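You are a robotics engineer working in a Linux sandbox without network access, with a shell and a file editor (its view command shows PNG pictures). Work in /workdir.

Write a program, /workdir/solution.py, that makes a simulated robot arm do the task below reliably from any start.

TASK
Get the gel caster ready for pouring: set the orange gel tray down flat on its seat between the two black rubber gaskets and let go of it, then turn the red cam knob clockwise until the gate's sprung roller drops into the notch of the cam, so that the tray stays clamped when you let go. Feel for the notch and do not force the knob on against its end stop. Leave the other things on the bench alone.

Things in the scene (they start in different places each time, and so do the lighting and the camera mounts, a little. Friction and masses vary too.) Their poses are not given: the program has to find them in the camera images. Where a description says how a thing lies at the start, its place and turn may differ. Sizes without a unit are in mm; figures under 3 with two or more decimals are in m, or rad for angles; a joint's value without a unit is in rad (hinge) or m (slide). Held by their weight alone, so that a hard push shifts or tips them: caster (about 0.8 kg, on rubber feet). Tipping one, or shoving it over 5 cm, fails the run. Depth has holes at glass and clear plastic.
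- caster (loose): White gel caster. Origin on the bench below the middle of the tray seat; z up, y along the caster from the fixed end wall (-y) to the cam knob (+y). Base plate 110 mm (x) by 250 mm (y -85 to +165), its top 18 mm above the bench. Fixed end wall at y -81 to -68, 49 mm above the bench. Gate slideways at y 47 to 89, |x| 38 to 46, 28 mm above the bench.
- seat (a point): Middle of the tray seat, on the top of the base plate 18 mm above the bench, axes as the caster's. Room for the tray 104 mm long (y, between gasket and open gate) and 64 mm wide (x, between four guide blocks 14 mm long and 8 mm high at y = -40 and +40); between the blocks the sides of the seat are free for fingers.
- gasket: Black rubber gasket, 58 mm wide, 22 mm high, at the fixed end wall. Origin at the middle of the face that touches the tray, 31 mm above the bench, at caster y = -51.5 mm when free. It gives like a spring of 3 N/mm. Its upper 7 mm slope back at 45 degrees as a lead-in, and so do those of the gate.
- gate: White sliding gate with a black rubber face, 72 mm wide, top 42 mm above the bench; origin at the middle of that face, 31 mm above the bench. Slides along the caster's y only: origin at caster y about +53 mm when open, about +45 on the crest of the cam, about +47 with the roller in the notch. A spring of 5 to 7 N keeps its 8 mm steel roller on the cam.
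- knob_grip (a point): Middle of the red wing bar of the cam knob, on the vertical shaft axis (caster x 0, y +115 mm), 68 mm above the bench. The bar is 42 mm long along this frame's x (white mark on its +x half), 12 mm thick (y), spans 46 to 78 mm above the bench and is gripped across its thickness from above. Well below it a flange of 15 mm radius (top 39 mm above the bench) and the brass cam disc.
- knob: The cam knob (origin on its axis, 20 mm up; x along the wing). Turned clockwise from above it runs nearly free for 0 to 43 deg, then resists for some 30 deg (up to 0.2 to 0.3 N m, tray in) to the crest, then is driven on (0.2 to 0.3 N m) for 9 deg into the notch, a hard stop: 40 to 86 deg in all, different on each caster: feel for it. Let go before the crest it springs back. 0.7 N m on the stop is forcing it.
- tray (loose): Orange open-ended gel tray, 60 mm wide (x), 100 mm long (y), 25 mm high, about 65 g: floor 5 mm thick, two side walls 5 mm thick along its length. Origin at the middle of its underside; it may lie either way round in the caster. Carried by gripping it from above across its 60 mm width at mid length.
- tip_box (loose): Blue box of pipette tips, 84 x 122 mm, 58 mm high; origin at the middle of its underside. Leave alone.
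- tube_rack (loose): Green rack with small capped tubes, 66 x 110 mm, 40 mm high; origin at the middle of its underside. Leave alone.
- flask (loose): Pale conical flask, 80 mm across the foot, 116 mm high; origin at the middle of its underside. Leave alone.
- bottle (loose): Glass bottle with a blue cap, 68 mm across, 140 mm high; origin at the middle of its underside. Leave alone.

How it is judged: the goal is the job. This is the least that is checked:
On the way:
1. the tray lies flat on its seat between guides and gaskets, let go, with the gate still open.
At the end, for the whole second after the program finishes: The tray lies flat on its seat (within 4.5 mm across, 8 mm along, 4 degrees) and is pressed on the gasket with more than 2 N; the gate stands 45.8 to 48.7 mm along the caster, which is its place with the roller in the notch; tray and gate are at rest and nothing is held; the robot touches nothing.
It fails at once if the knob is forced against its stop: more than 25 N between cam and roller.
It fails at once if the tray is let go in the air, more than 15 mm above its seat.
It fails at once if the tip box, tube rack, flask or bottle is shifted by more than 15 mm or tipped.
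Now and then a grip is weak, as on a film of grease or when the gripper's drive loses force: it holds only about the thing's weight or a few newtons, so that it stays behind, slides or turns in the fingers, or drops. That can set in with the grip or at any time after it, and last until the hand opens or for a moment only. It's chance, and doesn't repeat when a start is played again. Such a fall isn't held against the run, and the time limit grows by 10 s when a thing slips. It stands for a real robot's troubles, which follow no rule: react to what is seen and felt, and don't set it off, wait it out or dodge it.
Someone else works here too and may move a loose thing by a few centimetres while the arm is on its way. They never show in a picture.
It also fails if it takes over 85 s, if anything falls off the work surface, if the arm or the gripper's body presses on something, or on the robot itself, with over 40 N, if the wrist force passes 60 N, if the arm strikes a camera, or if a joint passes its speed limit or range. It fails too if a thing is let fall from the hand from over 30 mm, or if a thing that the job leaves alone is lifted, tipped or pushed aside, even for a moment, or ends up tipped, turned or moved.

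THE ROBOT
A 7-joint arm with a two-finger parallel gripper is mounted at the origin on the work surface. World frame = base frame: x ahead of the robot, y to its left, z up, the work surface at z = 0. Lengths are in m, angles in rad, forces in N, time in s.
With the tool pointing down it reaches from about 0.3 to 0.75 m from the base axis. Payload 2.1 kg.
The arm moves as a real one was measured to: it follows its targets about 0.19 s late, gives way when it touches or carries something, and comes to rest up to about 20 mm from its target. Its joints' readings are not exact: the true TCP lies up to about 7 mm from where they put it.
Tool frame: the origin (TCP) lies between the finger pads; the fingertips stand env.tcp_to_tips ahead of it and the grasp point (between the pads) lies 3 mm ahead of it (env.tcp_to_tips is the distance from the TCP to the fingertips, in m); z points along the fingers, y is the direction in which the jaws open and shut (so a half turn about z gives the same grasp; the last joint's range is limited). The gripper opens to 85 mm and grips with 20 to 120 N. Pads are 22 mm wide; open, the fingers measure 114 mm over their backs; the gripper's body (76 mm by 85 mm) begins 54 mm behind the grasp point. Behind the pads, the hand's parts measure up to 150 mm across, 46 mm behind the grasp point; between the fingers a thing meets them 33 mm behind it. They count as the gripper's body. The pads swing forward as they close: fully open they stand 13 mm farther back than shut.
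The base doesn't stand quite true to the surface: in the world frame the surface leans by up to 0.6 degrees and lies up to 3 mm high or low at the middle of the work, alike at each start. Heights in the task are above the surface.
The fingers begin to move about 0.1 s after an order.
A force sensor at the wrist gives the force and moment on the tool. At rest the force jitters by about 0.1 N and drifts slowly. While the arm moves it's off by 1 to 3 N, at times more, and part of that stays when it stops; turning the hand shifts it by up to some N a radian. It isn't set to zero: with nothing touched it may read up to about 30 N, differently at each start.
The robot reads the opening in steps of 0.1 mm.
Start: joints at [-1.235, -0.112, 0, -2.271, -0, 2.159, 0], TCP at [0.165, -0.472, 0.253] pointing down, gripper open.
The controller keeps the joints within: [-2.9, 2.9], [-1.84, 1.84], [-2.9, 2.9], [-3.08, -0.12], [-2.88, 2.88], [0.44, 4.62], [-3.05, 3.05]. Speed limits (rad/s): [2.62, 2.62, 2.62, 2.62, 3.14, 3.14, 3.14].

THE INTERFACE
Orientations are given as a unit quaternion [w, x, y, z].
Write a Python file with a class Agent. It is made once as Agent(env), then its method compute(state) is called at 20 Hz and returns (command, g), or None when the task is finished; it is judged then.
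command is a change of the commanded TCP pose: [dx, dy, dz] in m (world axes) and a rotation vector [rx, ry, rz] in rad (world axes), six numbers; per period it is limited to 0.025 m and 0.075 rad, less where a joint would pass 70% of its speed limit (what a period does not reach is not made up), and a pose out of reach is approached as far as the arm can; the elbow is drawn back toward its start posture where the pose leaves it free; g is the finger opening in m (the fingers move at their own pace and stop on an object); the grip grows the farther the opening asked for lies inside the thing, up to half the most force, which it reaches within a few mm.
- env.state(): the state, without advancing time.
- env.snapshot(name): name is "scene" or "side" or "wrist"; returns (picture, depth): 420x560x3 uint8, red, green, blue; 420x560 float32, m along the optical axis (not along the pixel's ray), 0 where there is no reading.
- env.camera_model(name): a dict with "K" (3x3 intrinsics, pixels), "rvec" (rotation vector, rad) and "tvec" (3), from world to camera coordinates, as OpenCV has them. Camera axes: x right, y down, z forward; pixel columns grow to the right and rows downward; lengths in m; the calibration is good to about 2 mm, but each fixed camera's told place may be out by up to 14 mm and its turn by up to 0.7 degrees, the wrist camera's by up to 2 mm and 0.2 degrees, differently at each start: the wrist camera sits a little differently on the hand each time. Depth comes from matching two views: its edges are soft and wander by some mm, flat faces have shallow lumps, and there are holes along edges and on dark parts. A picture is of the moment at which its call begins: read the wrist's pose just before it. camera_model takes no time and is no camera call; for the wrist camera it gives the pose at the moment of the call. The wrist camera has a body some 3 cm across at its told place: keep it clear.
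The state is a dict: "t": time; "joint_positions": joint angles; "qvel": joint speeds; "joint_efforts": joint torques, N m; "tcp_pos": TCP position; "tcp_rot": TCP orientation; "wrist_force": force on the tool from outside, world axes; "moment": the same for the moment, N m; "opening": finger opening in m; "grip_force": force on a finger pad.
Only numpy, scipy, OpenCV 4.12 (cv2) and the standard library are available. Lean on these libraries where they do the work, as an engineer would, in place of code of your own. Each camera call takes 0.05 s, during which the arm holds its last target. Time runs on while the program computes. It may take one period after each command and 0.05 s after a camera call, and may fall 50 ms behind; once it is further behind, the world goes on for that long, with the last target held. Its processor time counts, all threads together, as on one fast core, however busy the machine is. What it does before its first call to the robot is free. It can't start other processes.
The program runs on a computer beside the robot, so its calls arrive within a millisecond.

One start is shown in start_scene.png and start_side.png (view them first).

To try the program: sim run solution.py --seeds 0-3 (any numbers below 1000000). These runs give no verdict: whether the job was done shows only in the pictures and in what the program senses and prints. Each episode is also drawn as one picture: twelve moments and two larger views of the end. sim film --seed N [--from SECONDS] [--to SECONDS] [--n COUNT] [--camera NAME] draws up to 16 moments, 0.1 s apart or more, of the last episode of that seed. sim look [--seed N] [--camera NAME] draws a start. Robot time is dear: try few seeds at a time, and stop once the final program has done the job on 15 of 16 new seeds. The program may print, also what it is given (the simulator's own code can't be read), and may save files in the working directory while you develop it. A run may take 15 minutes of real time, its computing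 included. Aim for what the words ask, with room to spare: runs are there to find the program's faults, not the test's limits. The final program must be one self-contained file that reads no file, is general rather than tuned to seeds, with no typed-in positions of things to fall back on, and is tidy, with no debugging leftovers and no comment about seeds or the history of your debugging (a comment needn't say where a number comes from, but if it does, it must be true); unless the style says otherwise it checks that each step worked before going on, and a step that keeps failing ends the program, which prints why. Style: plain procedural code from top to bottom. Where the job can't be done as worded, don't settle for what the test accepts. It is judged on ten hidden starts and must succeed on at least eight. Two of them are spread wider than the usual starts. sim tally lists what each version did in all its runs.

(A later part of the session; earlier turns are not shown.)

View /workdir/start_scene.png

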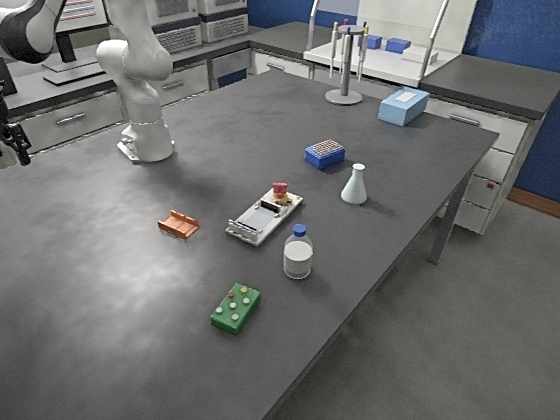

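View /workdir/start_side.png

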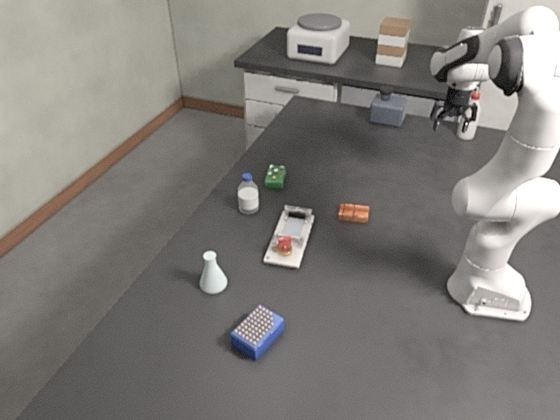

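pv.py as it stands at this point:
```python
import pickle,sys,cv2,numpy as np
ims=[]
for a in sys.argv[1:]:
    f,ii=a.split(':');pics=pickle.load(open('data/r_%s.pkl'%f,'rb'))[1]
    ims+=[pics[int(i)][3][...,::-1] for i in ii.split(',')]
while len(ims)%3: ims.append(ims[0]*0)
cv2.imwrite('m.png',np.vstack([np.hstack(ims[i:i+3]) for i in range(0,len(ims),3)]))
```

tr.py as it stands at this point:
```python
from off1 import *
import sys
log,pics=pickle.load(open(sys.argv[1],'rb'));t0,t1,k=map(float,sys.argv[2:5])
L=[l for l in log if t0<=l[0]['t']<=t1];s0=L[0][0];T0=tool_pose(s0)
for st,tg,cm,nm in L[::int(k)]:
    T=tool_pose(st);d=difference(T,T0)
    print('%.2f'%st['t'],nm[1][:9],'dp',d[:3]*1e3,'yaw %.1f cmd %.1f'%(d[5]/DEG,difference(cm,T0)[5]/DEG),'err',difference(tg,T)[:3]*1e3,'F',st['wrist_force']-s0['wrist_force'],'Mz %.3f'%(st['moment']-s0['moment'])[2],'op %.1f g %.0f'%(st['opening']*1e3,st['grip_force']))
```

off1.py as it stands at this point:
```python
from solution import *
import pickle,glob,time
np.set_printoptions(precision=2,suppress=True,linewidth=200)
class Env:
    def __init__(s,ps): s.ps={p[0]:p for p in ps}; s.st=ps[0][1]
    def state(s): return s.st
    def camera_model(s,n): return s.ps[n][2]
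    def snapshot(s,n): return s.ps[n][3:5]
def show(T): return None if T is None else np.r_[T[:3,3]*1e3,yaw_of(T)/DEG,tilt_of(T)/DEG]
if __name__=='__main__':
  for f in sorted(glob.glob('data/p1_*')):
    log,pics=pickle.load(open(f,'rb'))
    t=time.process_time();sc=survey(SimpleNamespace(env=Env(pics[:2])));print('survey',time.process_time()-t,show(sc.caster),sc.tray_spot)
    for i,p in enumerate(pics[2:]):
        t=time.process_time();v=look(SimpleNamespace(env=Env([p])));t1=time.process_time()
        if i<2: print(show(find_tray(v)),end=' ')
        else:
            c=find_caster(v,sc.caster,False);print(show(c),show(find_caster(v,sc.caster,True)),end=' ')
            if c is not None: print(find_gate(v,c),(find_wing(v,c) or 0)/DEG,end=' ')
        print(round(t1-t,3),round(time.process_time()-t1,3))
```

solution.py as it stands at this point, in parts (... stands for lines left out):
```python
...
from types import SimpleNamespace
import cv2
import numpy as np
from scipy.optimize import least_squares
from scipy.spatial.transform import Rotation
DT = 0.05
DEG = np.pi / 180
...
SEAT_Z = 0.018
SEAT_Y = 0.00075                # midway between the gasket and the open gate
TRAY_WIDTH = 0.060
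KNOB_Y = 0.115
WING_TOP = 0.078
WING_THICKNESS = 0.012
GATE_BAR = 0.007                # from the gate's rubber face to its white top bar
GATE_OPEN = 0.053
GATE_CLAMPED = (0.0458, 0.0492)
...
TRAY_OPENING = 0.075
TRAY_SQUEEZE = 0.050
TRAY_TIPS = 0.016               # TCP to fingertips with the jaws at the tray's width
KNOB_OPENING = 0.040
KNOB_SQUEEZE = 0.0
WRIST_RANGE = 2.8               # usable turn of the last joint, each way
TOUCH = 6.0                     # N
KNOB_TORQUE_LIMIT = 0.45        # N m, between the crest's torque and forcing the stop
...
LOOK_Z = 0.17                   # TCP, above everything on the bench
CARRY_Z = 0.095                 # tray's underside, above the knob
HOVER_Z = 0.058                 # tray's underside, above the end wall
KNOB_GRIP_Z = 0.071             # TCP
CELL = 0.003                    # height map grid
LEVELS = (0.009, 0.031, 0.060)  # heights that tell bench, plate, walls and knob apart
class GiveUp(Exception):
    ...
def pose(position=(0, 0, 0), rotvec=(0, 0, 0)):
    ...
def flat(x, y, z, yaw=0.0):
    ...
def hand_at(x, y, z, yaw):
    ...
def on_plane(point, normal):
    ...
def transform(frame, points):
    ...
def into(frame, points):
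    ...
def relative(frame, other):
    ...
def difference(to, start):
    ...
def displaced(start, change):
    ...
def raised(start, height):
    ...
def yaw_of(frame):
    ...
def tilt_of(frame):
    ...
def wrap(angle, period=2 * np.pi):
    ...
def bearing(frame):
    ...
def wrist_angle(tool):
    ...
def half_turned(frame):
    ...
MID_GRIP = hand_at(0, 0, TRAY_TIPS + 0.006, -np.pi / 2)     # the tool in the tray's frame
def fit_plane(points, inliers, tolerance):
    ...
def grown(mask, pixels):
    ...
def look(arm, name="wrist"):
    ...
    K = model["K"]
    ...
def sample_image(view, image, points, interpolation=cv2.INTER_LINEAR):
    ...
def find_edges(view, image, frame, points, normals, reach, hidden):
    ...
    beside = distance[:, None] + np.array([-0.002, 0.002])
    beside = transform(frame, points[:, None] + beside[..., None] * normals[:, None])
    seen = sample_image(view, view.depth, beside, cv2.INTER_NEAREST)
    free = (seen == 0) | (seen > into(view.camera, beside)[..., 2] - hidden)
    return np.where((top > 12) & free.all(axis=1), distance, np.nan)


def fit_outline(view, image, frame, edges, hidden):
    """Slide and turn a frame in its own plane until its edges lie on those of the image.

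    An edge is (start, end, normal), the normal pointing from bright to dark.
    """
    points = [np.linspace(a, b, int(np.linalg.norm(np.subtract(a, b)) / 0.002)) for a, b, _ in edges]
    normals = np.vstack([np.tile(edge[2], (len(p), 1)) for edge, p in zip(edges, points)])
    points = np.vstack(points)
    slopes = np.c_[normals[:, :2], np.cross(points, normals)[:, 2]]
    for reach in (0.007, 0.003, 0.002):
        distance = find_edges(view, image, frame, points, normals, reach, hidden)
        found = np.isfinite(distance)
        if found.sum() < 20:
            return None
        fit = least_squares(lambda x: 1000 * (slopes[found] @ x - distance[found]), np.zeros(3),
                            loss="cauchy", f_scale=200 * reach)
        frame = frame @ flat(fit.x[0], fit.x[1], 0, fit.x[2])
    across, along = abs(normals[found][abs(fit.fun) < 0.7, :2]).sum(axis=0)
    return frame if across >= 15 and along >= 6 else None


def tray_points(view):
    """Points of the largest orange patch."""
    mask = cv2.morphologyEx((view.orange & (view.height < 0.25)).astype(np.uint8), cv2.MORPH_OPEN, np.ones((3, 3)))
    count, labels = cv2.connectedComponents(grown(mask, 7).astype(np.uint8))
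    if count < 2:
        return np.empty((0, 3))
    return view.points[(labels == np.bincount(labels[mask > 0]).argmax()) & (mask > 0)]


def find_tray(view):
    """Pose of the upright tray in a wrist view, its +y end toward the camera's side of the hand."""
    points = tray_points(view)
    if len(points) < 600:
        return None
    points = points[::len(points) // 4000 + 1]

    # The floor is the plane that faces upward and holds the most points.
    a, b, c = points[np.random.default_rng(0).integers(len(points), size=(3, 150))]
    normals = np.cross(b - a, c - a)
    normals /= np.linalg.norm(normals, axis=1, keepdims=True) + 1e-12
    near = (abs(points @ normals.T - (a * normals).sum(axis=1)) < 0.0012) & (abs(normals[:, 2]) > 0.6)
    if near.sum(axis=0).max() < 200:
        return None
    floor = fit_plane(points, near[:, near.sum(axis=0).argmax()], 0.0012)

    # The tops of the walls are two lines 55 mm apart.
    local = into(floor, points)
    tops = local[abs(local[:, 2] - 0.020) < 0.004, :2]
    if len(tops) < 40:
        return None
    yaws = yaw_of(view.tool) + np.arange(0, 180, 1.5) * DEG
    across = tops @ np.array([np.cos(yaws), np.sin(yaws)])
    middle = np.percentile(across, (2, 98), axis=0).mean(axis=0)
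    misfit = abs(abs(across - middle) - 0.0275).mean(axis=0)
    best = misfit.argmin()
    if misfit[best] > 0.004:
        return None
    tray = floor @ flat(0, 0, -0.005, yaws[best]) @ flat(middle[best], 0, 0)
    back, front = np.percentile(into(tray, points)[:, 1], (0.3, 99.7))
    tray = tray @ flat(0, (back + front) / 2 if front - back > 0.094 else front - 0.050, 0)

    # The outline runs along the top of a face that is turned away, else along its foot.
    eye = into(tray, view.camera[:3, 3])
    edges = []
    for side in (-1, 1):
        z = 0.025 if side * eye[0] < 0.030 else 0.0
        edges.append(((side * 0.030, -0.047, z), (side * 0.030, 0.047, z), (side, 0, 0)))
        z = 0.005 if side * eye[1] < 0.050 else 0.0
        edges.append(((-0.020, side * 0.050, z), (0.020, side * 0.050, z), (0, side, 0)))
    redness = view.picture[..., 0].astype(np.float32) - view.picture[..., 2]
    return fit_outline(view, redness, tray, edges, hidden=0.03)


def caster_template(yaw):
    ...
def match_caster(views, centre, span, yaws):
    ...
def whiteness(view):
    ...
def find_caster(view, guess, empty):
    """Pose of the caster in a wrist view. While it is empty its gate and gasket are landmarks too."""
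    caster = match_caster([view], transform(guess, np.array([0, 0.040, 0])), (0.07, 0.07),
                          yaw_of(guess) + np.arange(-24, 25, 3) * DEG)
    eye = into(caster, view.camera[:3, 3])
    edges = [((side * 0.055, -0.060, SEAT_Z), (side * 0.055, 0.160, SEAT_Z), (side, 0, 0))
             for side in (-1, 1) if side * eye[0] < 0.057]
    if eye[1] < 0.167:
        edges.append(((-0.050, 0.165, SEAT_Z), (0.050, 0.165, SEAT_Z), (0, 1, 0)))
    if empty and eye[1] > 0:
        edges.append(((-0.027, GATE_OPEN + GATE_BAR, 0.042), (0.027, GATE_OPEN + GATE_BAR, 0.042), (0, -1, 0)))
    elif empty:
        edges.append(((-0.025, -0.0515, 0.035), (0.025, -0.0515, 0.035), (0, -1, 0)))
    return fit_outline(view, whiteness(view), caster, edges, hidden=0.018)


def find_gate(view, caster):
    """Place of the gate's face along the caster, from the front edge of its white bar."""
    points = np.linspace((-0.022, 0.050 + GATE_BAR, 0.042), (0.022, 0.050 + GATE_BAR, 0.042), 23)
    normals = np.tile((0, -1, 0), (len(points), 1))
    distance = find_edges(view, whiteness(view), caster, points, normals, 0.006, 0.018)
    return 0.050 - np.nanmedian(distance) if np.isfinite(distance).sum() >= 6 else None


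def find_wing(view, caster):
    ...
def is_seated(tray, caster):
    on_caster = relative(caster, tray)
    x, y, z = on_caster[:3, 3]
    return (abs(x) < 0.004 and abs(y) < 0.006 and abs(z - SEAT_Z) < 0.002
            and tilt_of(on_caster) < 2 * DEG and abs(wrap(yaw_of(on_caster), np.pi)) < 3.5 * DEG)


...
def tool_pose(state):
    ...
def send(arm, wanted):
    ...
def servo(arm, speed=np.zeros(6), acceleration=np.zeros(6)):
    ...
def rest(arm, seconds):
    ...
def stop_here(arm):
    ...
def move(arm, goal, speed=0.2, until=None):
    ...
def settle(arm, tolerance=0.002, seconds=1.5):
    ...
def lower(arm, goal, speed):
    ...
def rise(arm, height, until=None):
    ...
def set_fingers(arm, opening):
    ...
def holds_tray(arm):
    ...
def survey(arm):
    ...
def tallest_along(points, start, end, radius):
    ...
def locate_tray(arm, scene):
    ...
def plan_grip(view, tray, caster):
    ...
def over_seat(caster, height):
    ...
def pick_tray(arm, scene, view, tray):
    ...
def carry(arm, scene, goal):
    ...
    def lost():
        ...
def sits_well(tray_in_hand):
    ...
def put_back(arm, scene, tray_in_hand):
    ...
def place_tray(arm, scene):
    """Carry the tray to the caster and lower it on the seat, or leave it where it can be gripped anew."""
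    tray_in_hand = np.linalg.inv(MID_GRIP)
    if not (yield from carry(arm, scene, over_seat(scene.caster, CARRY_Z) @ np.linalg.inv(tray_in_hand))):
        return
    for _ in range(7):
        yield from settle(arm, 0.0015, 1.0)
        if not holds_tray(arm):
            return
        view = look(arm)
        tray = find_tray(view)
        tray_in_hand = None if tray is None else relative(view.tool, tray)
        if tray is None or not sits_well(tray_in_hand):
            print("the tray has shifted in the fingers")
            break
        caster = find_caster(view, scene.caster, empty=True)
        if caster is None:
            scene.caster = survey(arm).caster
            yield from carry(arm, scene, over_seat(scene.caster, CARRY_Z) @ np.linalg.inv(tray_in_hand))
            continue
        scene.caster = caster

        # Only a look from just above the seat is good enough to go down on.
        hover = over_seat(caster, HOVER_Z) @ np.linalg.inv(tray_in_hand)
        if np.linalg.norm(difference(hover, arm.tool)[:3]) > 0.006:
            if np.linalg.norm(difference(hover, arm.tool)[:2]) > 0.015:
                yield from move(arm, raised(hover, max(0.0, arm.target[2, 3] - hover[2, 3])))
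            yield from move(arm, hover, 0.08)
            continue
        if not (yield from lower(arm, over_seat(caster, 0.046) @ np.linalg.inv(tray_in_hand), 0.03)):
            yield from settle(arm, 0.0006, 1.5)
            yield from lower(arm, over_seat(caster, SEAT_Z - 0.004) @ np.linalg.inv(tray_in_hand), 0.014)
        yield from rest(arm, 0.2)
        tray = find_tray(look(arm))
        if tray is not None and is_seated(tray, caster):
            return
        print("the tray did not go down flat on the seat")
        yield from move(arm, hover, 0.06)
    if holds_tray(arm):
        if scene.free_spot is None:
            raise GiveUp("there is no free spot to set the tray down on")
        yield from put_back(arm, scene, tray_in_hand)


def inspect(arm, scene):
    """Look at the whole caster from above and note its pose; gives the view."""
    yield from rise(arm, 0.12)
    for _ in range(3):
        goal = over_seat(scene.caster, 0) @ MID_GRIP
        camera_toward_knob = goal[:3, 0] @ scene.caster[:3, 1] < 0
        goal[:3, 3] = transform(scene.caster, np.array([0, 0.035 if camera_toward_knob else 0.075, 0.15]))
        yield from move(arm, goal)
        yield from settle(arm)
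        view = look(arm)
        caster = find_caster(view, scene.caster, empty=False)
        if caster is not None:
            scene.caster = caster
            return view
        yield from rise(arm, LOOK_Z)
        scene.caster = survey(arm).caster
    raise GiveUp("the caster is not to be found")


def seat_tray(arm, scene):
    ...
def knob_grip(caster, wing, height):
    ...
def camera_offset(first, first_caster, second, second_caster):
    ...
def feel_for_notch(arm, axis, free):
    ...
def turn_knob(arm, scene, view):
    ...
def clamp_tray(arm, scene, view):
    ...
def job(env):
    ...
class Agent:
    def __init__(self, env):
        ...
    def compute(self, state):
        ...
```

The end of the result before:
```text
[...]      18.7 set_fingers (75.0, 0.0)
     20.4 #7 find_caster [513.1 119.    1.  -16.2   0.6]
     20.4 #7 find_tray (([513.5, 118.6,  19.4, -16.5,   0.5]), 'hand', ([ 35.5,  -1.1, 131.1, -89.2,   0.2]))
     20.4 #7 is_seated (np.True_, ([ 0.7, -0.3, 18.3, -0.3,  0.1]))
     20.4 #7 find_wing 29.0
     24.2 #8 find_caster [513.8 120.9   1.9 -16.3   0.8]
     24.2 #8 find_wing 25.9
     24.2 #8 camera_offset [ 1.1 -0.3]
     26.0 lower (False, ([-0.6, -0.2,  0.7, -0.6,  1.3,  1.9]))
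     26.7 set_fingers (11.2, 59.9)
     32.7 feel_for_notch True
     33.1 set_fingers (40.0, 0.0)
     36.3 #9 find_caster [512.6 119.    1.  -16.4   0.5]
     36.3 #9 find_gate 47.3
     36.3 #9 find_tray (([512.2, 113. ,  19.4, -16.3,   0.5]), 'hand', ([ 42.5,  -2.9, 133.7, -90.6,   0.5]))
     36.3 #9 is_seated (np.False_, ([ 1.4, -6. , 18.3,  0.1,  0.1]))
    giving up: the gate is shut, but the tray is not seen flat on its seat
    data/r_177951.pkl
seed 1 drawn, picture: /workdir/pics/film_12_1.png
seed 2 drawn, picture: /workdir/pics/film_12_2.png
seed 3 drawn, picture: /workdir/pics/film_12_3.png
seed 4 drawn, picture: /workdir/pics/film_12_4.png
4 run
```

```bash
cd /workdir; python3 pv.py 178667:3,4,7 178032:5,6 177951:9; python3 tr.py data/r_178032.pkl 12.3 16.3 2; cat > off2.py <<'E'
from off1 import *
import sys
for a in sys.argv[1:]:
    f,ii=a.split(':');pics=pickle.load(open('data/r_%s.pkl'%f,'rb'))[1]
    for i in ii.split(','):
        p=pics[int(i)];v=look(SimpleNamespace(env=Env([p])));hsv=cv2.cvtColor(v.picture,cv2.COLOR_RGB2HSV)
        print(a,i,v.orange.sum(),len(tray_points(v)),hsv[230,230],hsv[200,170],hsv[100,250],show(find_tray(v)))
E
python3 off2.py 178667:3,4,7 178032:5
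```

View /workdir/m.png

```text
12.33 settle dp [0. 0. 0.] yaw 0.0 cmd 1.4 err [-0.15 -0.29  1.25] F [0. 0. 0.] Mz 0.000 op 58.7 g 68
12.55 move dp [ 0.41 -0.04  0.17] yaw 0.3 cmd 1.4 err [-0.56 -0.25  0.94] F [-0.62  0.17 -0.18] Mz -0.017 op 58.7 g 68
12.65 move dp [ 0.71 -0.21  0.27] yaw 0.4 cmd 1.4 err [-0.85 -0.06  0.05] F [-0.38  0.19 -0.45] Mz 0.000 op 58.7 g 68
12.75 move dp [ 1.58 -0.32  0.38] yaw 0.4 cmd 1.4 err [-1.68  0.1  -1.7 ] F [-0.39 -0.25 -0.04] Mz -0.018 op 58.7 g 68
12.85 move dp [ 2.25 -0.26 -0.72] yaw 0.4 cmd 1.4 err [-2.31  0.1  -2.88] F [-0.41  0.18 -0.07] Mz 0.010 op 58.7 g 68
12.95 move dp [ 2.34 -0.08 -3.8 ] yaw 0.5 cmd 1.3 err [-2.35 -0.01 -2.32] F [ 0.5   0.52 -0.36] Mz 0.008 op 58.7 g 68
13.05 move dp [ 2.07  0.08 -7.86] yaw 0.5 cmd 1.3 err [-2.04 -0.11 -0.55] F [-0.09  0.48 -0.34] Mz 0.002 op 58.7 g 68
13.15 move dp [  1.56   0.05 -11.13] yaw 0.5 cmd 1.2 err [-1.5  -0.03  1.09] F [ 0.03  0.15 -0.67] Mz -0.005 op 58.7 g 68
13.25 move dp [  1.18  -0.05 -12.46] yaw 0.5 cmd 1.1 err [-1.11  0.09  1.63] F [-0.13  0.06 -0.43] Mz 0.000 op 58.7 g 68
13.35 move dp [  1.28  -0.01 -12.46] yaw 0.5 cmd 1.0 err [-1.2   0.05  1.48] F [-0.15  0.06  0.1 ] Mz 0.010 op 58.7 g 68
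13.45 settle dp [  1.41   0.1  -12.43] yaw 0.6 cmd 0.9 err [-1.33 -0.05  1.45] F [-0.26  0.35 -0.28] Mz -0.001 op 58.7 g 68
13.55 settle dp [  1.26   0.1  -12.54] yaw 0.6 cmd 0.8 err [-1.18 -0.06  1.57] F [-0.16  0.52 -0.19] Mz -0.004 op 58.7 g 68
13.65 settle dp [  1.     0.   -12.71] yaw 0.6 cmd 0.7 err [-0.92  0.04  1.74] F [ 0.3   0.65 -0.51] Mz 0.005 op 58.7 g 68
13.75 settle dp [  0.95  -0.11 -12.83] yaw 0.6 cmd 0.6 err [-0.87  0.15  1.86] F [-0.25  0.24  0.02] Mz -0.016 op 58.7 g 68
13.85 settle dp [  0.91  -0.2  -12.92] yaw 0.6 cmd 0.4 err [-0.83  0.24  1.95] F [-0.24  0.1  -0.08] Mz -0.007 op 58.7 g 68
13.95 settle dp [  0.62  -0.28 -12.91] yaw 0.6 cmd 0.3 err [-0.54  0.33  1.93] F [-0.21  0.65 -0.15] Mz -0.007 op 58.7 g 68
14.05 settle dp [  0.45  -0.33 -12.37] yaw 0.6 cmd 0.2 err [-0.37  0.38  1.39] F [-0.53  0.62 -0.03] Mz -0.007 op 58.7 g 68
14.15 settle dp [  0.6   -0.33 -11.29] yaw 0.6 cmd 0.0 err [-0.52  0.38  0.32] F [-0.59  0.51 -0.11] Mz 0.010 op 58.7 g 68
14.25 settle dp [  0.6   -0.32 -10.43] yaw 0.6 cmd -0.1 err [-0.52  0.36 -0.54] F [-0.21  0.62 -0.26] Mz -0.012 op 58.7 g 68
14.35 settle dp [  0.24  -0.35 -10.28] yaw 0.6 cmd -0.3 err [-0.16  0.4  -0.7 ] F [ 0.02  0.05 -0.28] Mz -0.006 op 58.7 g 68
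14.45 move dp [ -0.05  -0.43 -10.44] yaw 0.6 cmd -0.4 err [ 0.13  0.47 -0.54] F [-0.33  0.3  -0.54] Mz -0.001 op 58.7 g 68
14.55 move dp [ -0.06  -0.5  -10.45] yaw 0.6 cmd -0.6 err [ 0.14  0.55 -0.57] F [-0.34  0.15 -0.38] Mz 0.006 op 58.7 g 68
14.65 move dp [ -0.08  -0.31 -10.45] yaw 0.5 cmd -0.5 err [ 0.16  0.35 -0.73] F [-0.41  0.04 -0.39] Mz -0.010 op 58.7 g 68
14.75 move dp [ -0.1   -0.01 -10.46] yaw 0.4 cmd -0.4 err [ 0.19  0.05 -1.05] F [-0.52  0.67 -0.5 ] Mz -0.016 op 58.7 g 68
14.85 move dp [ -0.14   0.08 -10.48] yaw 0.4 cmd -0.5 err [ 0.22 -0.05 -1.58] F [-0.72  0.42 -0.24] Mz -0.009 op 58.7 g 68
14.95 move dp [ -0.41   0.   -10.64] yaw 0.3 cmd -0.4 err [ 0.49  0.03 -2.19] F [-0.41  0.55 -0.32] Mz 0.001 op 58.7 g 68
15.05 move dp [ -0.99  -0.11 -11.05] yaw 0.3 cmd -0.3 err [ 1.08  0.13 -2.8 ] F [-0.88 -0.38 -0.34] Mz -0.006 op 58.7 g 68
15.15 move dp [ -1.64  -0.12 -12.02] yaw 0.3 cmd -0.3 err [ 1.73  0.13 -3.08] F [0.07 0.38 0.43] Mz 0.009 op 58.7 g 68
15.25 move dp [ -2.49  -0.03 -13.8 ] yaw 0.3 cmd -0.2 err [ 2.58  0.04 -2.78] F [-0.47  0.47  0.26] Mz -0.004 op 58.7 g 68
15.35 move dp [ -2.33   0.13 -15.98] yaw 0.3 cmd -0.1 err [ 2.42 -0.14 -2.3 ] F [-0.12  0.41 -0.23] Mz -0.016 op 58.7 g 68
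15.45 move dp [ -1.97   0.22 -18.49] yaw 0.3 cmd -0.0 err [ 2.06 -0.24 -1.65] F [-0.37  0.09  0.01] Mz -0.004 op 58.7 g 68
15.55 move dp [ -2.19   0.18 -21.26] yaw 0.3 cmd 0.1 err [ 2.29 -0.22 -0.89] F [ 0.12  0.29 -0.56] Mz -0.002 op 58.7 g 68
15.65 move dp [ -2.2    0.19 -23.85] yaw 0.3 cmd 0.2 err [ 2.31 -0.24 -0.41] F [0.54 0.71 0.45] Mz -0.001 op 58.7 g 68
15.75 move dp [ -1.83   0.26 -26.19] yaw 0.3 cmd 0.3 err [ 1.94 -0.33 -0.24] F [ 0.44  0.24 -0.02] Mz -0.008 op 58.7 g 68
15.85 move dp [ -1.96   0.27 -28.55] yaw 0.3 cmd 0.5 err [ 2.07 -0.35 -0.05] F [-0.29  0.27 -0.25] Mz -0.003 op 58.7 g 68
15.95 move dp [ -2.16   0.2  -30.84] yaw 0.3 cmd 0.6 err [ 2.28 -0.3   0.09] F [-0.18  0.23  0.21] Mz -0.004 op 58.7 g 68
16.05 place_tra dp [ -1.36   0.19 -31.18] yaw 0.3 cmd 0.4 err [-0.53  0.03 -0.16] F [-0.76 -0.01  1.17] Mz -0.020 op 58.7 g 68
16.15 place_tra dp [ -0.69   0.2  -31.88] yaw 0.3 cmd 0.4 err [-1.2   0.01  0.55] F [-0.04  0.25 -0.19] Mz -0.025 op 58.7 g 68
16.25 move dp [ -1.05   0.24 -32.76] yaw 0.3 cmd 0.4 err [-0.84 -0.02  1.47] F [-0.02  0.3   0.3 ] Mz 0.011 op 58.7 g 68
178667:3,4,7 3 11282 11125 [  5 126 196] [  8   9 114] [  8   9 109] [ 578.89 -287.57    3.32  -36.93    0.4 ]
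178667:3,4,7 4 23855 22623 [ 11 122 225] [  9 144 150] [  2 135  89] None
178667:3,4,7 7 23718 22431 [ 11 122 224] [  9 140 149] [  1 126  93] None
178032:5 5 25121 22695 [ 11 127 223] [ 10 135 214] [23 22 91] [437.97  28.26  58.85   3.44   0.53]
```

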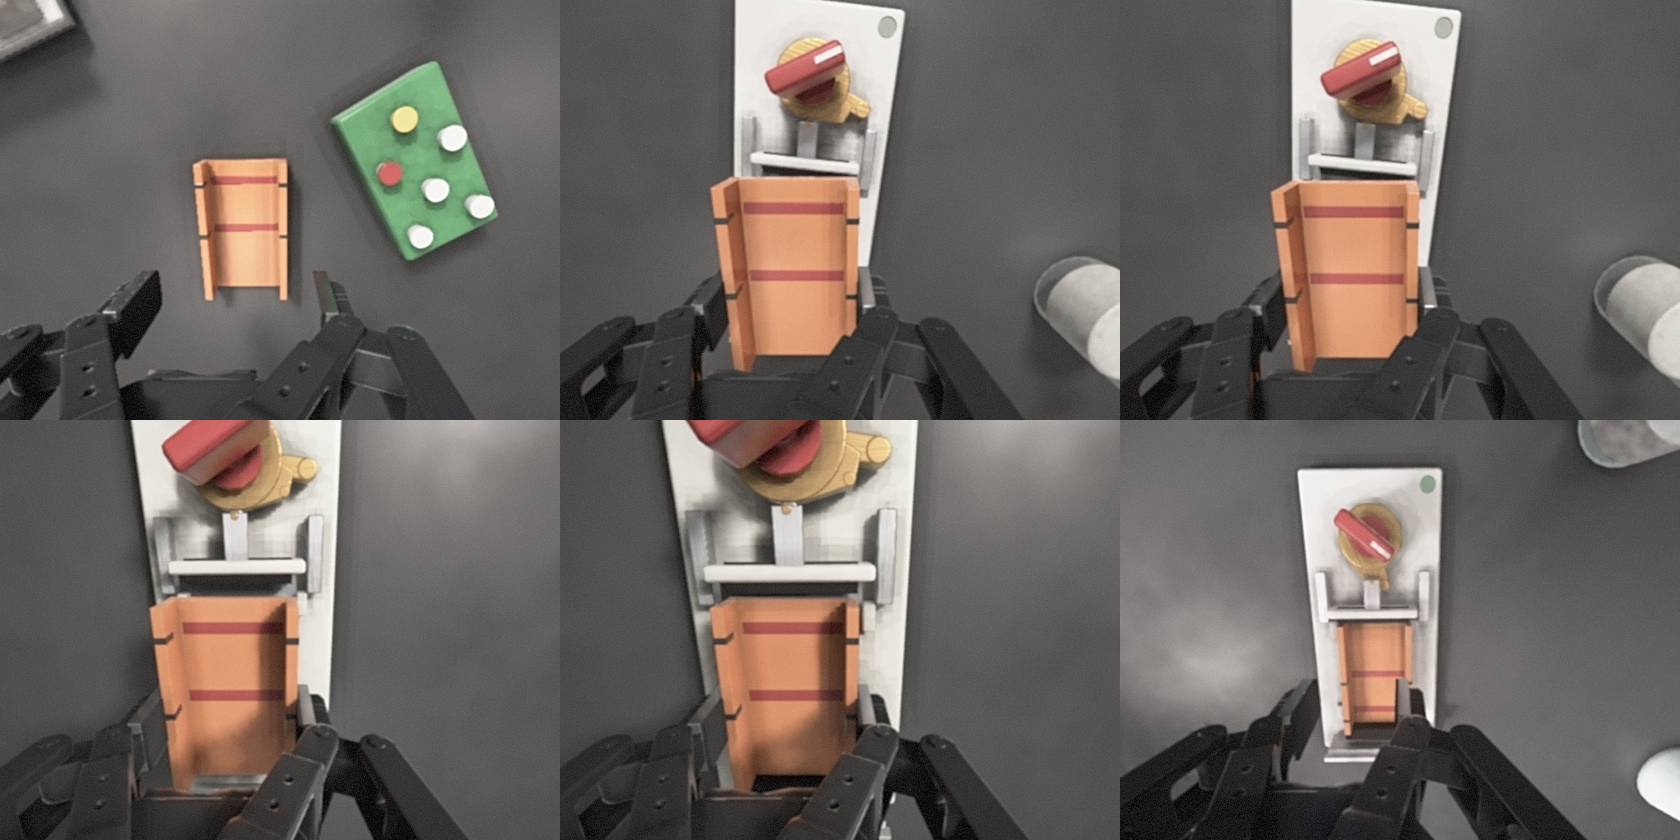

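```bash
cd /workdir; cat > off3.py <<'E'
from off1 import *
import sys,solution
def tracer(fr,ev,arg):
    if fr.f_code.co_name not in('find_tray','fit_outline'): return
    def loc(fr,ev,arg):
        if ev=='return':
            L=fr.f_locals;print(fr.f_code.co_name,fr.f_lineno,{k:L[k] for k in('front','back','along') if k in L})
            if 'misfit' in L: print(L['misfit'].min(),len(L['tops']),show(L['floor']),show(L.get('tray')))
            if 'distance' in L: print(L['distance']*1e3)
        return loc
    return loc
for a in sys.argv[1:]:
    f,i=a.split(':');p=pickle.load(open('data/r_%s.pkl'%f,'rb'))[1][int(i)];v=look(SimpleNamespace(env=Env([p])))
    sys.settrace(tracer);T=find_tray(v);sys.settrace(None)
    h=cv2.applyColorMap(np.clip((v.height-np.median(v.height[v.orange])+.02)/.05*255,0,255).astype('uint8'),cv2.COLORMAP_JET);h[~v.orange]//=3
    cv2.imwrite('m.png',cv2.resize(h,None,fx=2,fy=2))
E
python3 off3.py 177951:9 178032:5 178667:4
```

View /workdir/m.png

```text
fit_outline 224 {'along': np.int64(16)}
[  nan  0.07  0.28  0.09 -0.01  0.02 -0.18   nan -0.19  0.05  0.09  0.08  0.08  0.11  0.14  0.2   0.16  0.05  0.16 -0.01 -0.13 -0.12 -0.28 -0.3  -0.33   nan -0.18 -0.25 -0.22 -0.12  0.05  0.04 -0.21
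 -0.23 -0.2   0.   -0.1  -0.09  0.14 -0.14 -0.17 -0.14 -0.15 -0.05 -0.17 -0.19  0.06   nan   nan   nan   nan   nan   nan   nan   nan   nan   nan   nan   nan   nan   nan   nan   nan   nan   nan   nan
   nan   nan   nan   nan   nan   nan   nan   nan   nan   nan   nan   nan   nan   nan   nan   nan   nan   nan   nan   nan   nan   nan   nan   nan   nan   nan   nan   nan  0.25  0.02 -0.21 -0.03 -0.25
 -0.14 -0.05 -0.11 -0.17 -0.29 -0.22 -0.23 -0.16 -0.15 -0.19 -0.14 -0.13 -0.12 -0.21  0.03   nan   nan   nan   nan -0.    0.03 -0.03  0.09  0.1  -0.17  0.    0.22  0.09  0.04 -0.03  0.1  -0.08 -0.28
 -0.14 -0.04]
find_tray 277 {'front': np.float64(0.04719214649565364), 'back': np.float64(-0.059228453111434654)}
0.0014446363137316741 424 [512.36 122.56  24.34   0.     0.53] [513.08 116.08  19.4  -15.31   0.53]
fit_outline 224 {'along': np.int64(36)}
[  nan   nan   nan   nan  0.08  0.09  0.05 -0.01  0.03  0.08  0.08  0.04  0.15  0.09  0.07  0.01 -0.06 -0.33 -0.52 -0.52 -0.55 -0.51 -0.7    nan -0.51 -0.54 -0.57 -0.46 -0.18 -0.05 -0.07 -0.03 -0.03
  0.04  0.02 -0.01  0.06  0.    0.01 -0.03 -0.21 -0.04 -0.08 -0.1  -0.07 -0.16 -0.13 -0.04 -0.32 -0.2  -0.24 -0.16  0.03 -0.16 -0.29 -0.19 -0.19 -0.07 -0.15 -0.05  0.01 -0.12 -0.33   nan   nan   nan
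   nan   nan   nan   nan   nan   nan   nan   nan   nan   nan   nan   nan   nan   nan   nan   nan   nan   nan   nan -0.29   nan   nan   nan   nan   nan   nan -0.86 -0.97 -0.66 -0.07  0.05  0.05 -0.17
 -0.21 -0.23 -0.28 -0.24 -0.19 -0.19 -0.16 -0.12 -0.13 -0.05 -0.1  -0.15 -0.1  -0.08 -0.06 -0.14 -0.02 -0.05 -0.03 -0.02 -0.04 -0.08 -0.16 -0.1  -0.11 -0.15 -0.14 -0.15 -0.17 -0.16 -0.14 -0.16 -0.12
 -0.17 -0.25]
find_tray 277 {'front': np.float64(0.045909706567680064), 'back': np.float64(-0.05762546264625838)}
0.001425603340842793 670 [437.02  32.22  63.82  -0.     0.53] [438.18  26.39  58.86   3.3    0.53]
fit_outline 224 {'along': np.int64(0)}
[  nan   nan   nan   nan   nan   nan   nan   nan   nan   nan   nan   nan   nan   nan   nan   nan   nan  0.08  0.11  0.13  0.05  0.02  0.04  0.01  0.   -0.1  -0.13 -0.04 -0.04 -0.09 -0.32 -0.49 -0.45
 -0.5  -0.47 -0.51 -0.64   nan -0.46 -0.57 -0.51 -0.16 -0.05  0.   -0.06 -0.1  -0.13   nan   nan   nan   nan   nan   nan   nan   nan   nan   nan   nan   nan   nan   nan   nan   nan   nan   nan   nan
   nan   nan   nan   nan   nan   nan   nan   nan   nan   nan   nan   nan   nan   nan   nan   nan   nan   nan   nan   nan   nan   nan   nan   nan   nan   nan   nan   nan   nan   nan   nan   nan -0.47
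 -0.48 -0.49 -0.49 -0.53 -0.59   nan -0.5  -0.52 -0.41 -0.11 -0.02 -0.03 -0.12 -0.28 -0.26   nan   nan   nan   nan   nan   nan   nan   nan   nan   nan   nan   nan   nan   nan   nan   nan   nan   nan
   nan   nan]
find_tray 277 {'front': np.float64(0.04587236154763801), 'back': np.float64(-0.12518252295218524)}
0.0015193428832299075 698 [564.82  -8.63 103.13  -0.     0.52] [558.54 -47.74  97.8   -9.8    0.52]
```

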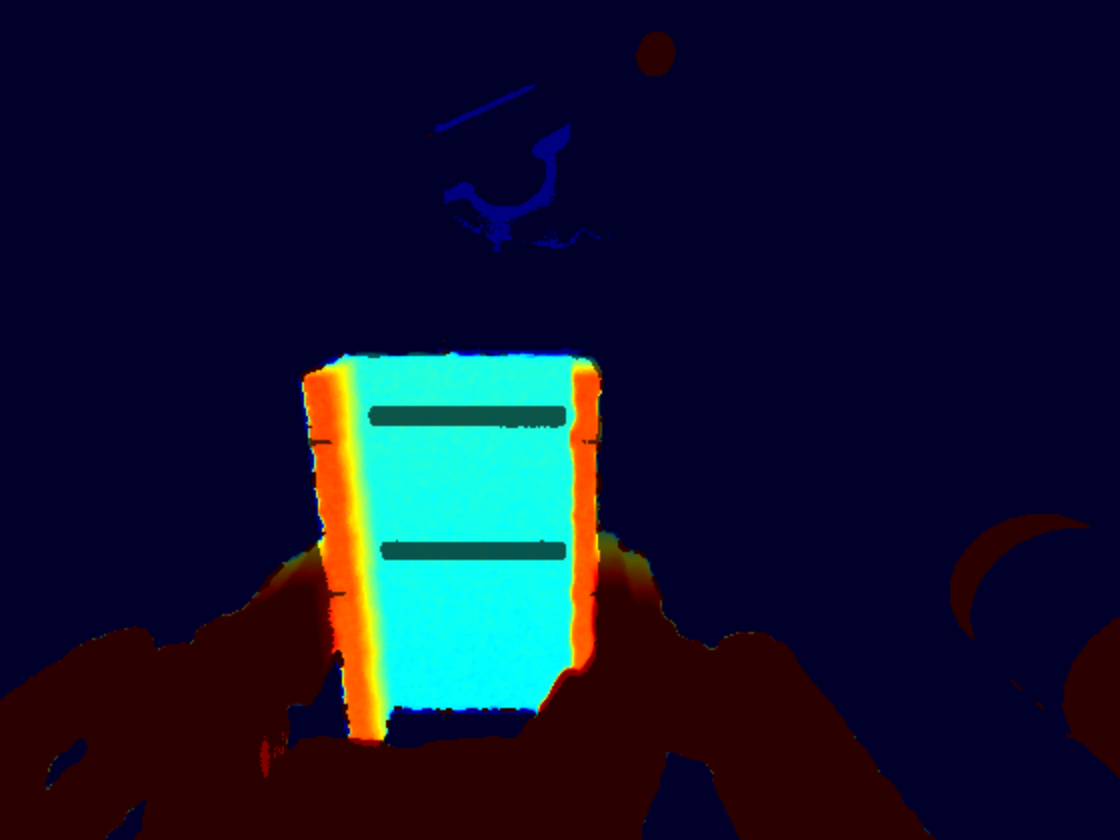

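```bash
cd /workdir; cat > e2.py <<'E'
exec(open('ed.py').read())
between("def fit_outline","def tray_points",'''def fit_outline(view, image, frame, edges, least_along):
    """Slide and turn a frame in its own plane until its edges lie on those of the image.

    An edge is (start, end, normal, hidden); the normal points from bright to dark. Gives None
    if too little of the sides is seen, or fewer than `least_along` points that fix it lengthwise.
    """
    points = [np.linspace(a, b, int(np.linalg.norm(np.subtract(a, b)) / 0.002)) for a, b, _, _ in edges]
    counts = [len(p) for p in points]
    normals = np.repeat([edge[2] for edge in edges], counts, axis=0)
    hidden = np.repeat([[edge[3]] for edge in edges], counts, axis=0)
    points = np.vstack(points)
    slopes = np.c_[normals[:, :2], np.cross(points, normals)[:, 2]]
    for reach in (0.007, 0.003, 0.002):
        distance = find_edges(view, image, frame, points, normals, reach, hidden)
        found = np.isfinite(distance)
        if found.sum() < 20:
            return None
        fit = least_squares(lambda x: np.r_[1000 * (slopes[found] @ x - distance[found]), 300 * x[1]],
                            np.zeros(3), loss="cauchy", f_scale=200 * reach)
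        frame = frame @ flat(fit.x[0], fit.x[1], 0, fit.x[2])
    across, along = abs(normals[found][abs(fit.fun[:-1]) < 0.7, :2]).sum(axis=0)
    return frame if across >= 15 and along >= least_along else None


''')
rep("""    back, front = np.percentile(into(tray, points)[:, 1], (0.3, 99.7))
""","""    x, y, z = into(tray, points).T
    on_tray = (abs(x) < 0.032) & ((abs(z - 0.005) < 0.002) | (abs(z - 0.025) < 0.002))
    back, front = np.percentile(y[on_tray], (0.3, 99.7))
""")
rep("front - back > 0.094 else front - 0.050","front - back > 0.092 else front - 0.049")
rep("z), (side, 0, 0)))","z), (side, 0, 0), 0.035 - z))")
rep("z), (0, side, 0)))","z), (0, side, 0), 0.015 - z))")
rep("edges, hidden=0.03)","edges, least_along=0)")
between("    edges = [((side * 0.055","def find_gate",'''    edges = [((side * 0.055, -0.060, SEAT_Z), (side * 0.055, 0.160, SEAT_Z), (side, 0, 0), 0.018)
             for side in (-1, 1) if side * eye[0] < 0.057]
    if eye[1] < 0.167:
        edges.append(((-0.050, 0.165, SEAT_Z), (0.050, 0.165, SEAT_Z), (0, 1, 0), 0.018))
    if empty:
        y, z = (GATE_OPEN + GATE_BAR, 0.042) if eye[1] > 0 else (-0.0515, 0.035)
        edges.append(((-0.026, y, z), (0.026, y, z), (0, -1, 0), 0.018))
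    return fit_outline(view, whiteness(view), caster, edges, least_along=6)


''')
rep("abs(y) < 0.006 and","abs(y) < 0.008 and")
rep("""    yield from rise(arm, 0.12)
""","""    yield from rise(arm, 0.12)
    arm.opening = TRAY_OPENING
""")
rep('''def rise(''','''def creep_down(arm, start, depth):
    """Sink along the tool's axis until a touch, holding back whenever the hand is off its line.

    It never quite stops, since the joints would stick and throw the hand aside on setting off again.
    """
    free = arm.state["wrist_force"]
    sunk = speed = 0.0
    while sunk < depth and np.linalg.norm(arm.state["wrist_force"] - free) < TOUCH:
        off_line = np.linalg.norm(into(start, arm.tool[:3, 3])[:2])
        share = np.clip((0.0016 - off_line) / 0.001, 0.15, 1) if 0.010 < sunk < depth - 0.011 else 1.0
        speed += 0.3 * (0.015 * share - speed)
        sunk += speed * DT
        arm.target = start @ flat(0, 0, sunk)
        yield from servo(arm, np.r_[speed * start[:3, 2], 0, 0, 0])
    yield from stop_here(arm)


def rise(''')
between("        if not (yield from lower(arm, over_seat(caster, 0.046)","        yield from rest(arm, 0.2)","""        yield from creep_down(arm, hover, caster[:3, 2], HOVER_Z - SEAT_Z + 0.004)
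""")
rep("def creep_down(arm, start, depth)","def creep_down(arm, start, up, depth)")
rep("Sink along the tool's axis until","Sink from a pose until")
rep("np.linalg.norm(into(start, arm.tool[:3, 3])[:2])","np.linalg.norm(np.cross(arm.tool[:3, 3] - start[:3, 3], up))")
rep("start @ flat(0, 0, sunk)","pose(-sunk * up) @ start")
rep("speed * start[:3, 2], 0","-speed * up, 0")
save()
E
python3 e2.py; cat > off4.py <<'E'
from off1 import *
import sys
for f in sys.argv[1:]:
    pics=pickle.load(open('data/r_%s.pkl'%f,'rb'))[1]
    for i,p in enumerate(pics):
        if p[0]!='wrist':continue
        v=look(SimpleNamespace(env=Env([p])));T=find_tray(v)
        print(f,i,show(T),None if T is None else show(relative(v.tool,T)))
E
python3 off4.py 177951 178032 178667 175944 | cut -c1-130
```

```text
177951 2 [ 571.26 -205.41    1.24   42.89    0.74] [   1.6    -1.64  168.97 -113.85    0.8 ]
177951 3 [ 573.02 -204.17    1.05   42.98    0.84] [  1.79  -3.07  97.55 -89.4    0.05]
177951 4 [504.94 123.77 104.44 -20.14   0.36] [ -1.73  -0.88  21.28 -90.47   0.3 ]
177951 5 [513.68 120.89  57.35 -16.34   0.64] [ -1.85  -0.85  21.28 -90.4    0.3 ]
177951 6 [513.69 121.91  18.48 -16.09   0.48] [ -2.34  -1.04  21.27 -90.5    0.3 ]
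177951 7 [513.81 119.53  19.35 -16.53   0.54] [ 34.55  -1.1  131.09 -89.21   0.17]
177951 8 [515.29 120.93  20.25 163.43   0.92] [ -54.58   97.45  115.77 -150.06    0.42]
177951 9 [513.41 117.29  19.39 -16.18   0.53] [ 38.05  -2.84 133.67 -90.63   0.46]
178032 2 [ 391.88 -250.84    2.02  -48.48    0.48] [-16.03   7.07 167.4  -22.38   0.55]
178032 3 [ 391.61 -250.39    1.67  -48.72    0.27] [ -0.18   0.49  96.45 -90.55   0.28]
178032 4 [435.68  31.77  97.33   0.29   0.51] [ -0.76  -0.89  22.1  -90.14   0.23]
178032 5 [437.98  28.26  58.85   3.45   0.53] [ -0.92  -0.92  22.09 -90.15   0.18]
178032 6 [437.1   27.68  25.97   3.7    0.3 ] [ -0.13  -1.06  22.1  -90.18   0.23]
178032 7 [438.62  28.46  61.03   3.85   0.4 ] [ -0.9   -0.91  22.09 -90.18   0.25]
178032 8 [439.05  26.99  19.85   3.87   0.41] [  0.32  -1.05  22.1  -90.23   0.26]
178032 9 [438.29  26.1   20.83   3.6    0.45] [ 36.03  -0.78 130.99 -89.75   0.07]
178032 10 [ 438.98   28.77   21.47 -176.57    0.67] [ -59.95   93.83  116.03 -146.87    0.39]
178032 11 [438.89  23.55  20.91   3.72   0.53] [ 39.24  -1.74 132.93 -90.48   0.41]
178667 2 [ 581.17 -287.76    3.49  -36.78    0.58] [ 30.88 -11.03 166.9  -34.48   0.55]
178667 3 [ 578.89 -287.58    3.32  -36.94    0.4 ] [ -0.05   2.19  97.14 -90.36   0.27]
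178667 4 [564.81 -12.76  98.09  -9.61   0.52] [ -0.67  -1.22  22.15 -90.19   0.02]
178667 5 [ 575.42 -288.89    3.64  142.66    0.43] [ -2.95  -0.5  168.52 -89.58   0.43]
178667 6 [ 576.47 -287.55    3.31  142.76    0.47] [  1.67  -0.91  95.63 -89.81   0.31]
178667 7 [565.74 -13.4   97.94 -10.12   0.79] [  1.    -1.19  21.89 -90.18   0.15]
178667 8 [ 574.24 -287.46    3.64  142.11    0.44] [ -0.83  -0.09 168.22 -89.64   0.46]
178667 9 [ 575.16 -286.43    3.3   142.34    0.48] [  0.49  -0.3   94.39 -90.91   0.33]
178667 10 [565.95 -13.3   97.91 -10.11   0.77] [  0.97  -1.31  22.09 -90.32   0.23]
178667 11 [ 573.3  -286.46    3.59  141.88    0.4 ] [ -0.6    0.27 168.68 -89.83   0.42]
178667 12 [ 574.27 -285.26    3.29  141.9     0.52] [  1.04  -0.88  94.52 -89.8    0.43]
178667 13 [565.79 -13.54  97.67 -10.15   0.76] [  1.15  -1.27  22.2  -90.24   0.16]
178667 14 [ 572.61 -285.39    3.6   141.46    0.53] [ -0.35   0.47 168.65 -89.83   0.55]
178667 15 [ 573.59 -284.08    3.26  141.4     0.52] [  1.05  -0.85  94.87 -89.85   0.33]
175944 2 [ 542.02 -384.16    3.99   10.92    0.76] [ -2.43   5.4  166.28 -82.1    0.9 ]
175944 3 [ 543.74 -383.29    3.69   10.76    0.65] [  0.8   -3.44  98.52 -89.83   0.24]
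175944 4 [ 543.8  -383.26    3.76   10.61    0.58] [ 10.24   1.56  95.93 -90.43   0.23]
175944 5 [ 544.15 -383.04    3.75   10.93    0.57] [ 29.41  -1.96  98.44 -90.11   0.04]
175944 6 [593.45 103.68  83.88  20.2   10.04] [-27.19   0.75  36.   -90.18   9.92]
175944 7 [ 533.83 -356.36    3.72   10.9     0.59] [-26.99  -0.37 166.51 -90.12   0.53]
175944 8 [ 535.81 -356.15    3.46   11.11    0.63] [  1.51  -0.18  98.54 -90.21   0.44]
175944 9 [ 536.17 -356.13    3.54   10.72    0.54] [ 12.43  -1.28  96.32 -89.79   0.13]
175944 10 [ 536.5  -356.      3.53   10.87    0.58] [ 28.68  -1.84  98.24 -90.06   0.07]
175944 11 [612.68  54.23  97.41  20.53   0.49] [ 26.4    0.28  22.1  -90.52   0.17]
175944 12 [ 533.24 -357.32    3.86   10.37    0.61] [ 26.02   1.59 166.15 -90.28   0.3 ]
175944 13 [ 534.87 -356.61    3.52   10.42    0.51] [ 28.38  -1.39  98.53 -90.1    0.06]
175944 14 [613.03  53.92  97.01  20.68   0.28] [ 26.73   0.28  22.4  -90.64   0.22]
175944 15 [ 532.11 -357.84    3.87   10.14    0.6 ] [ 26.3    2.76 166.77 -90.51   0.42]
175944 16 [ 533.8  -357.22    3.49   10.17    0.57] [ 27.76  -2.11  97.86 -89.95   0.1 ]
175944 17 [612.28  55.26  94.31  20.3    4.51] [ 25.05   0.44  25.13 -90.28   4.52]
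175944 18 [ 530.49 -358.64    3.84    9.74    0.65] [ 25.26   2.48 167.44 -89.9    0.51]
175944 19 [ 532.12 -357.93    3.48    9.76    0.49] [ 27.19  -0.34  95.22 -90.06   0.21]
175944 20 [613.37  52.73  97.18  20.8    0.25] [ 27.69   0.18  22.32 -90.77   0.23]
```

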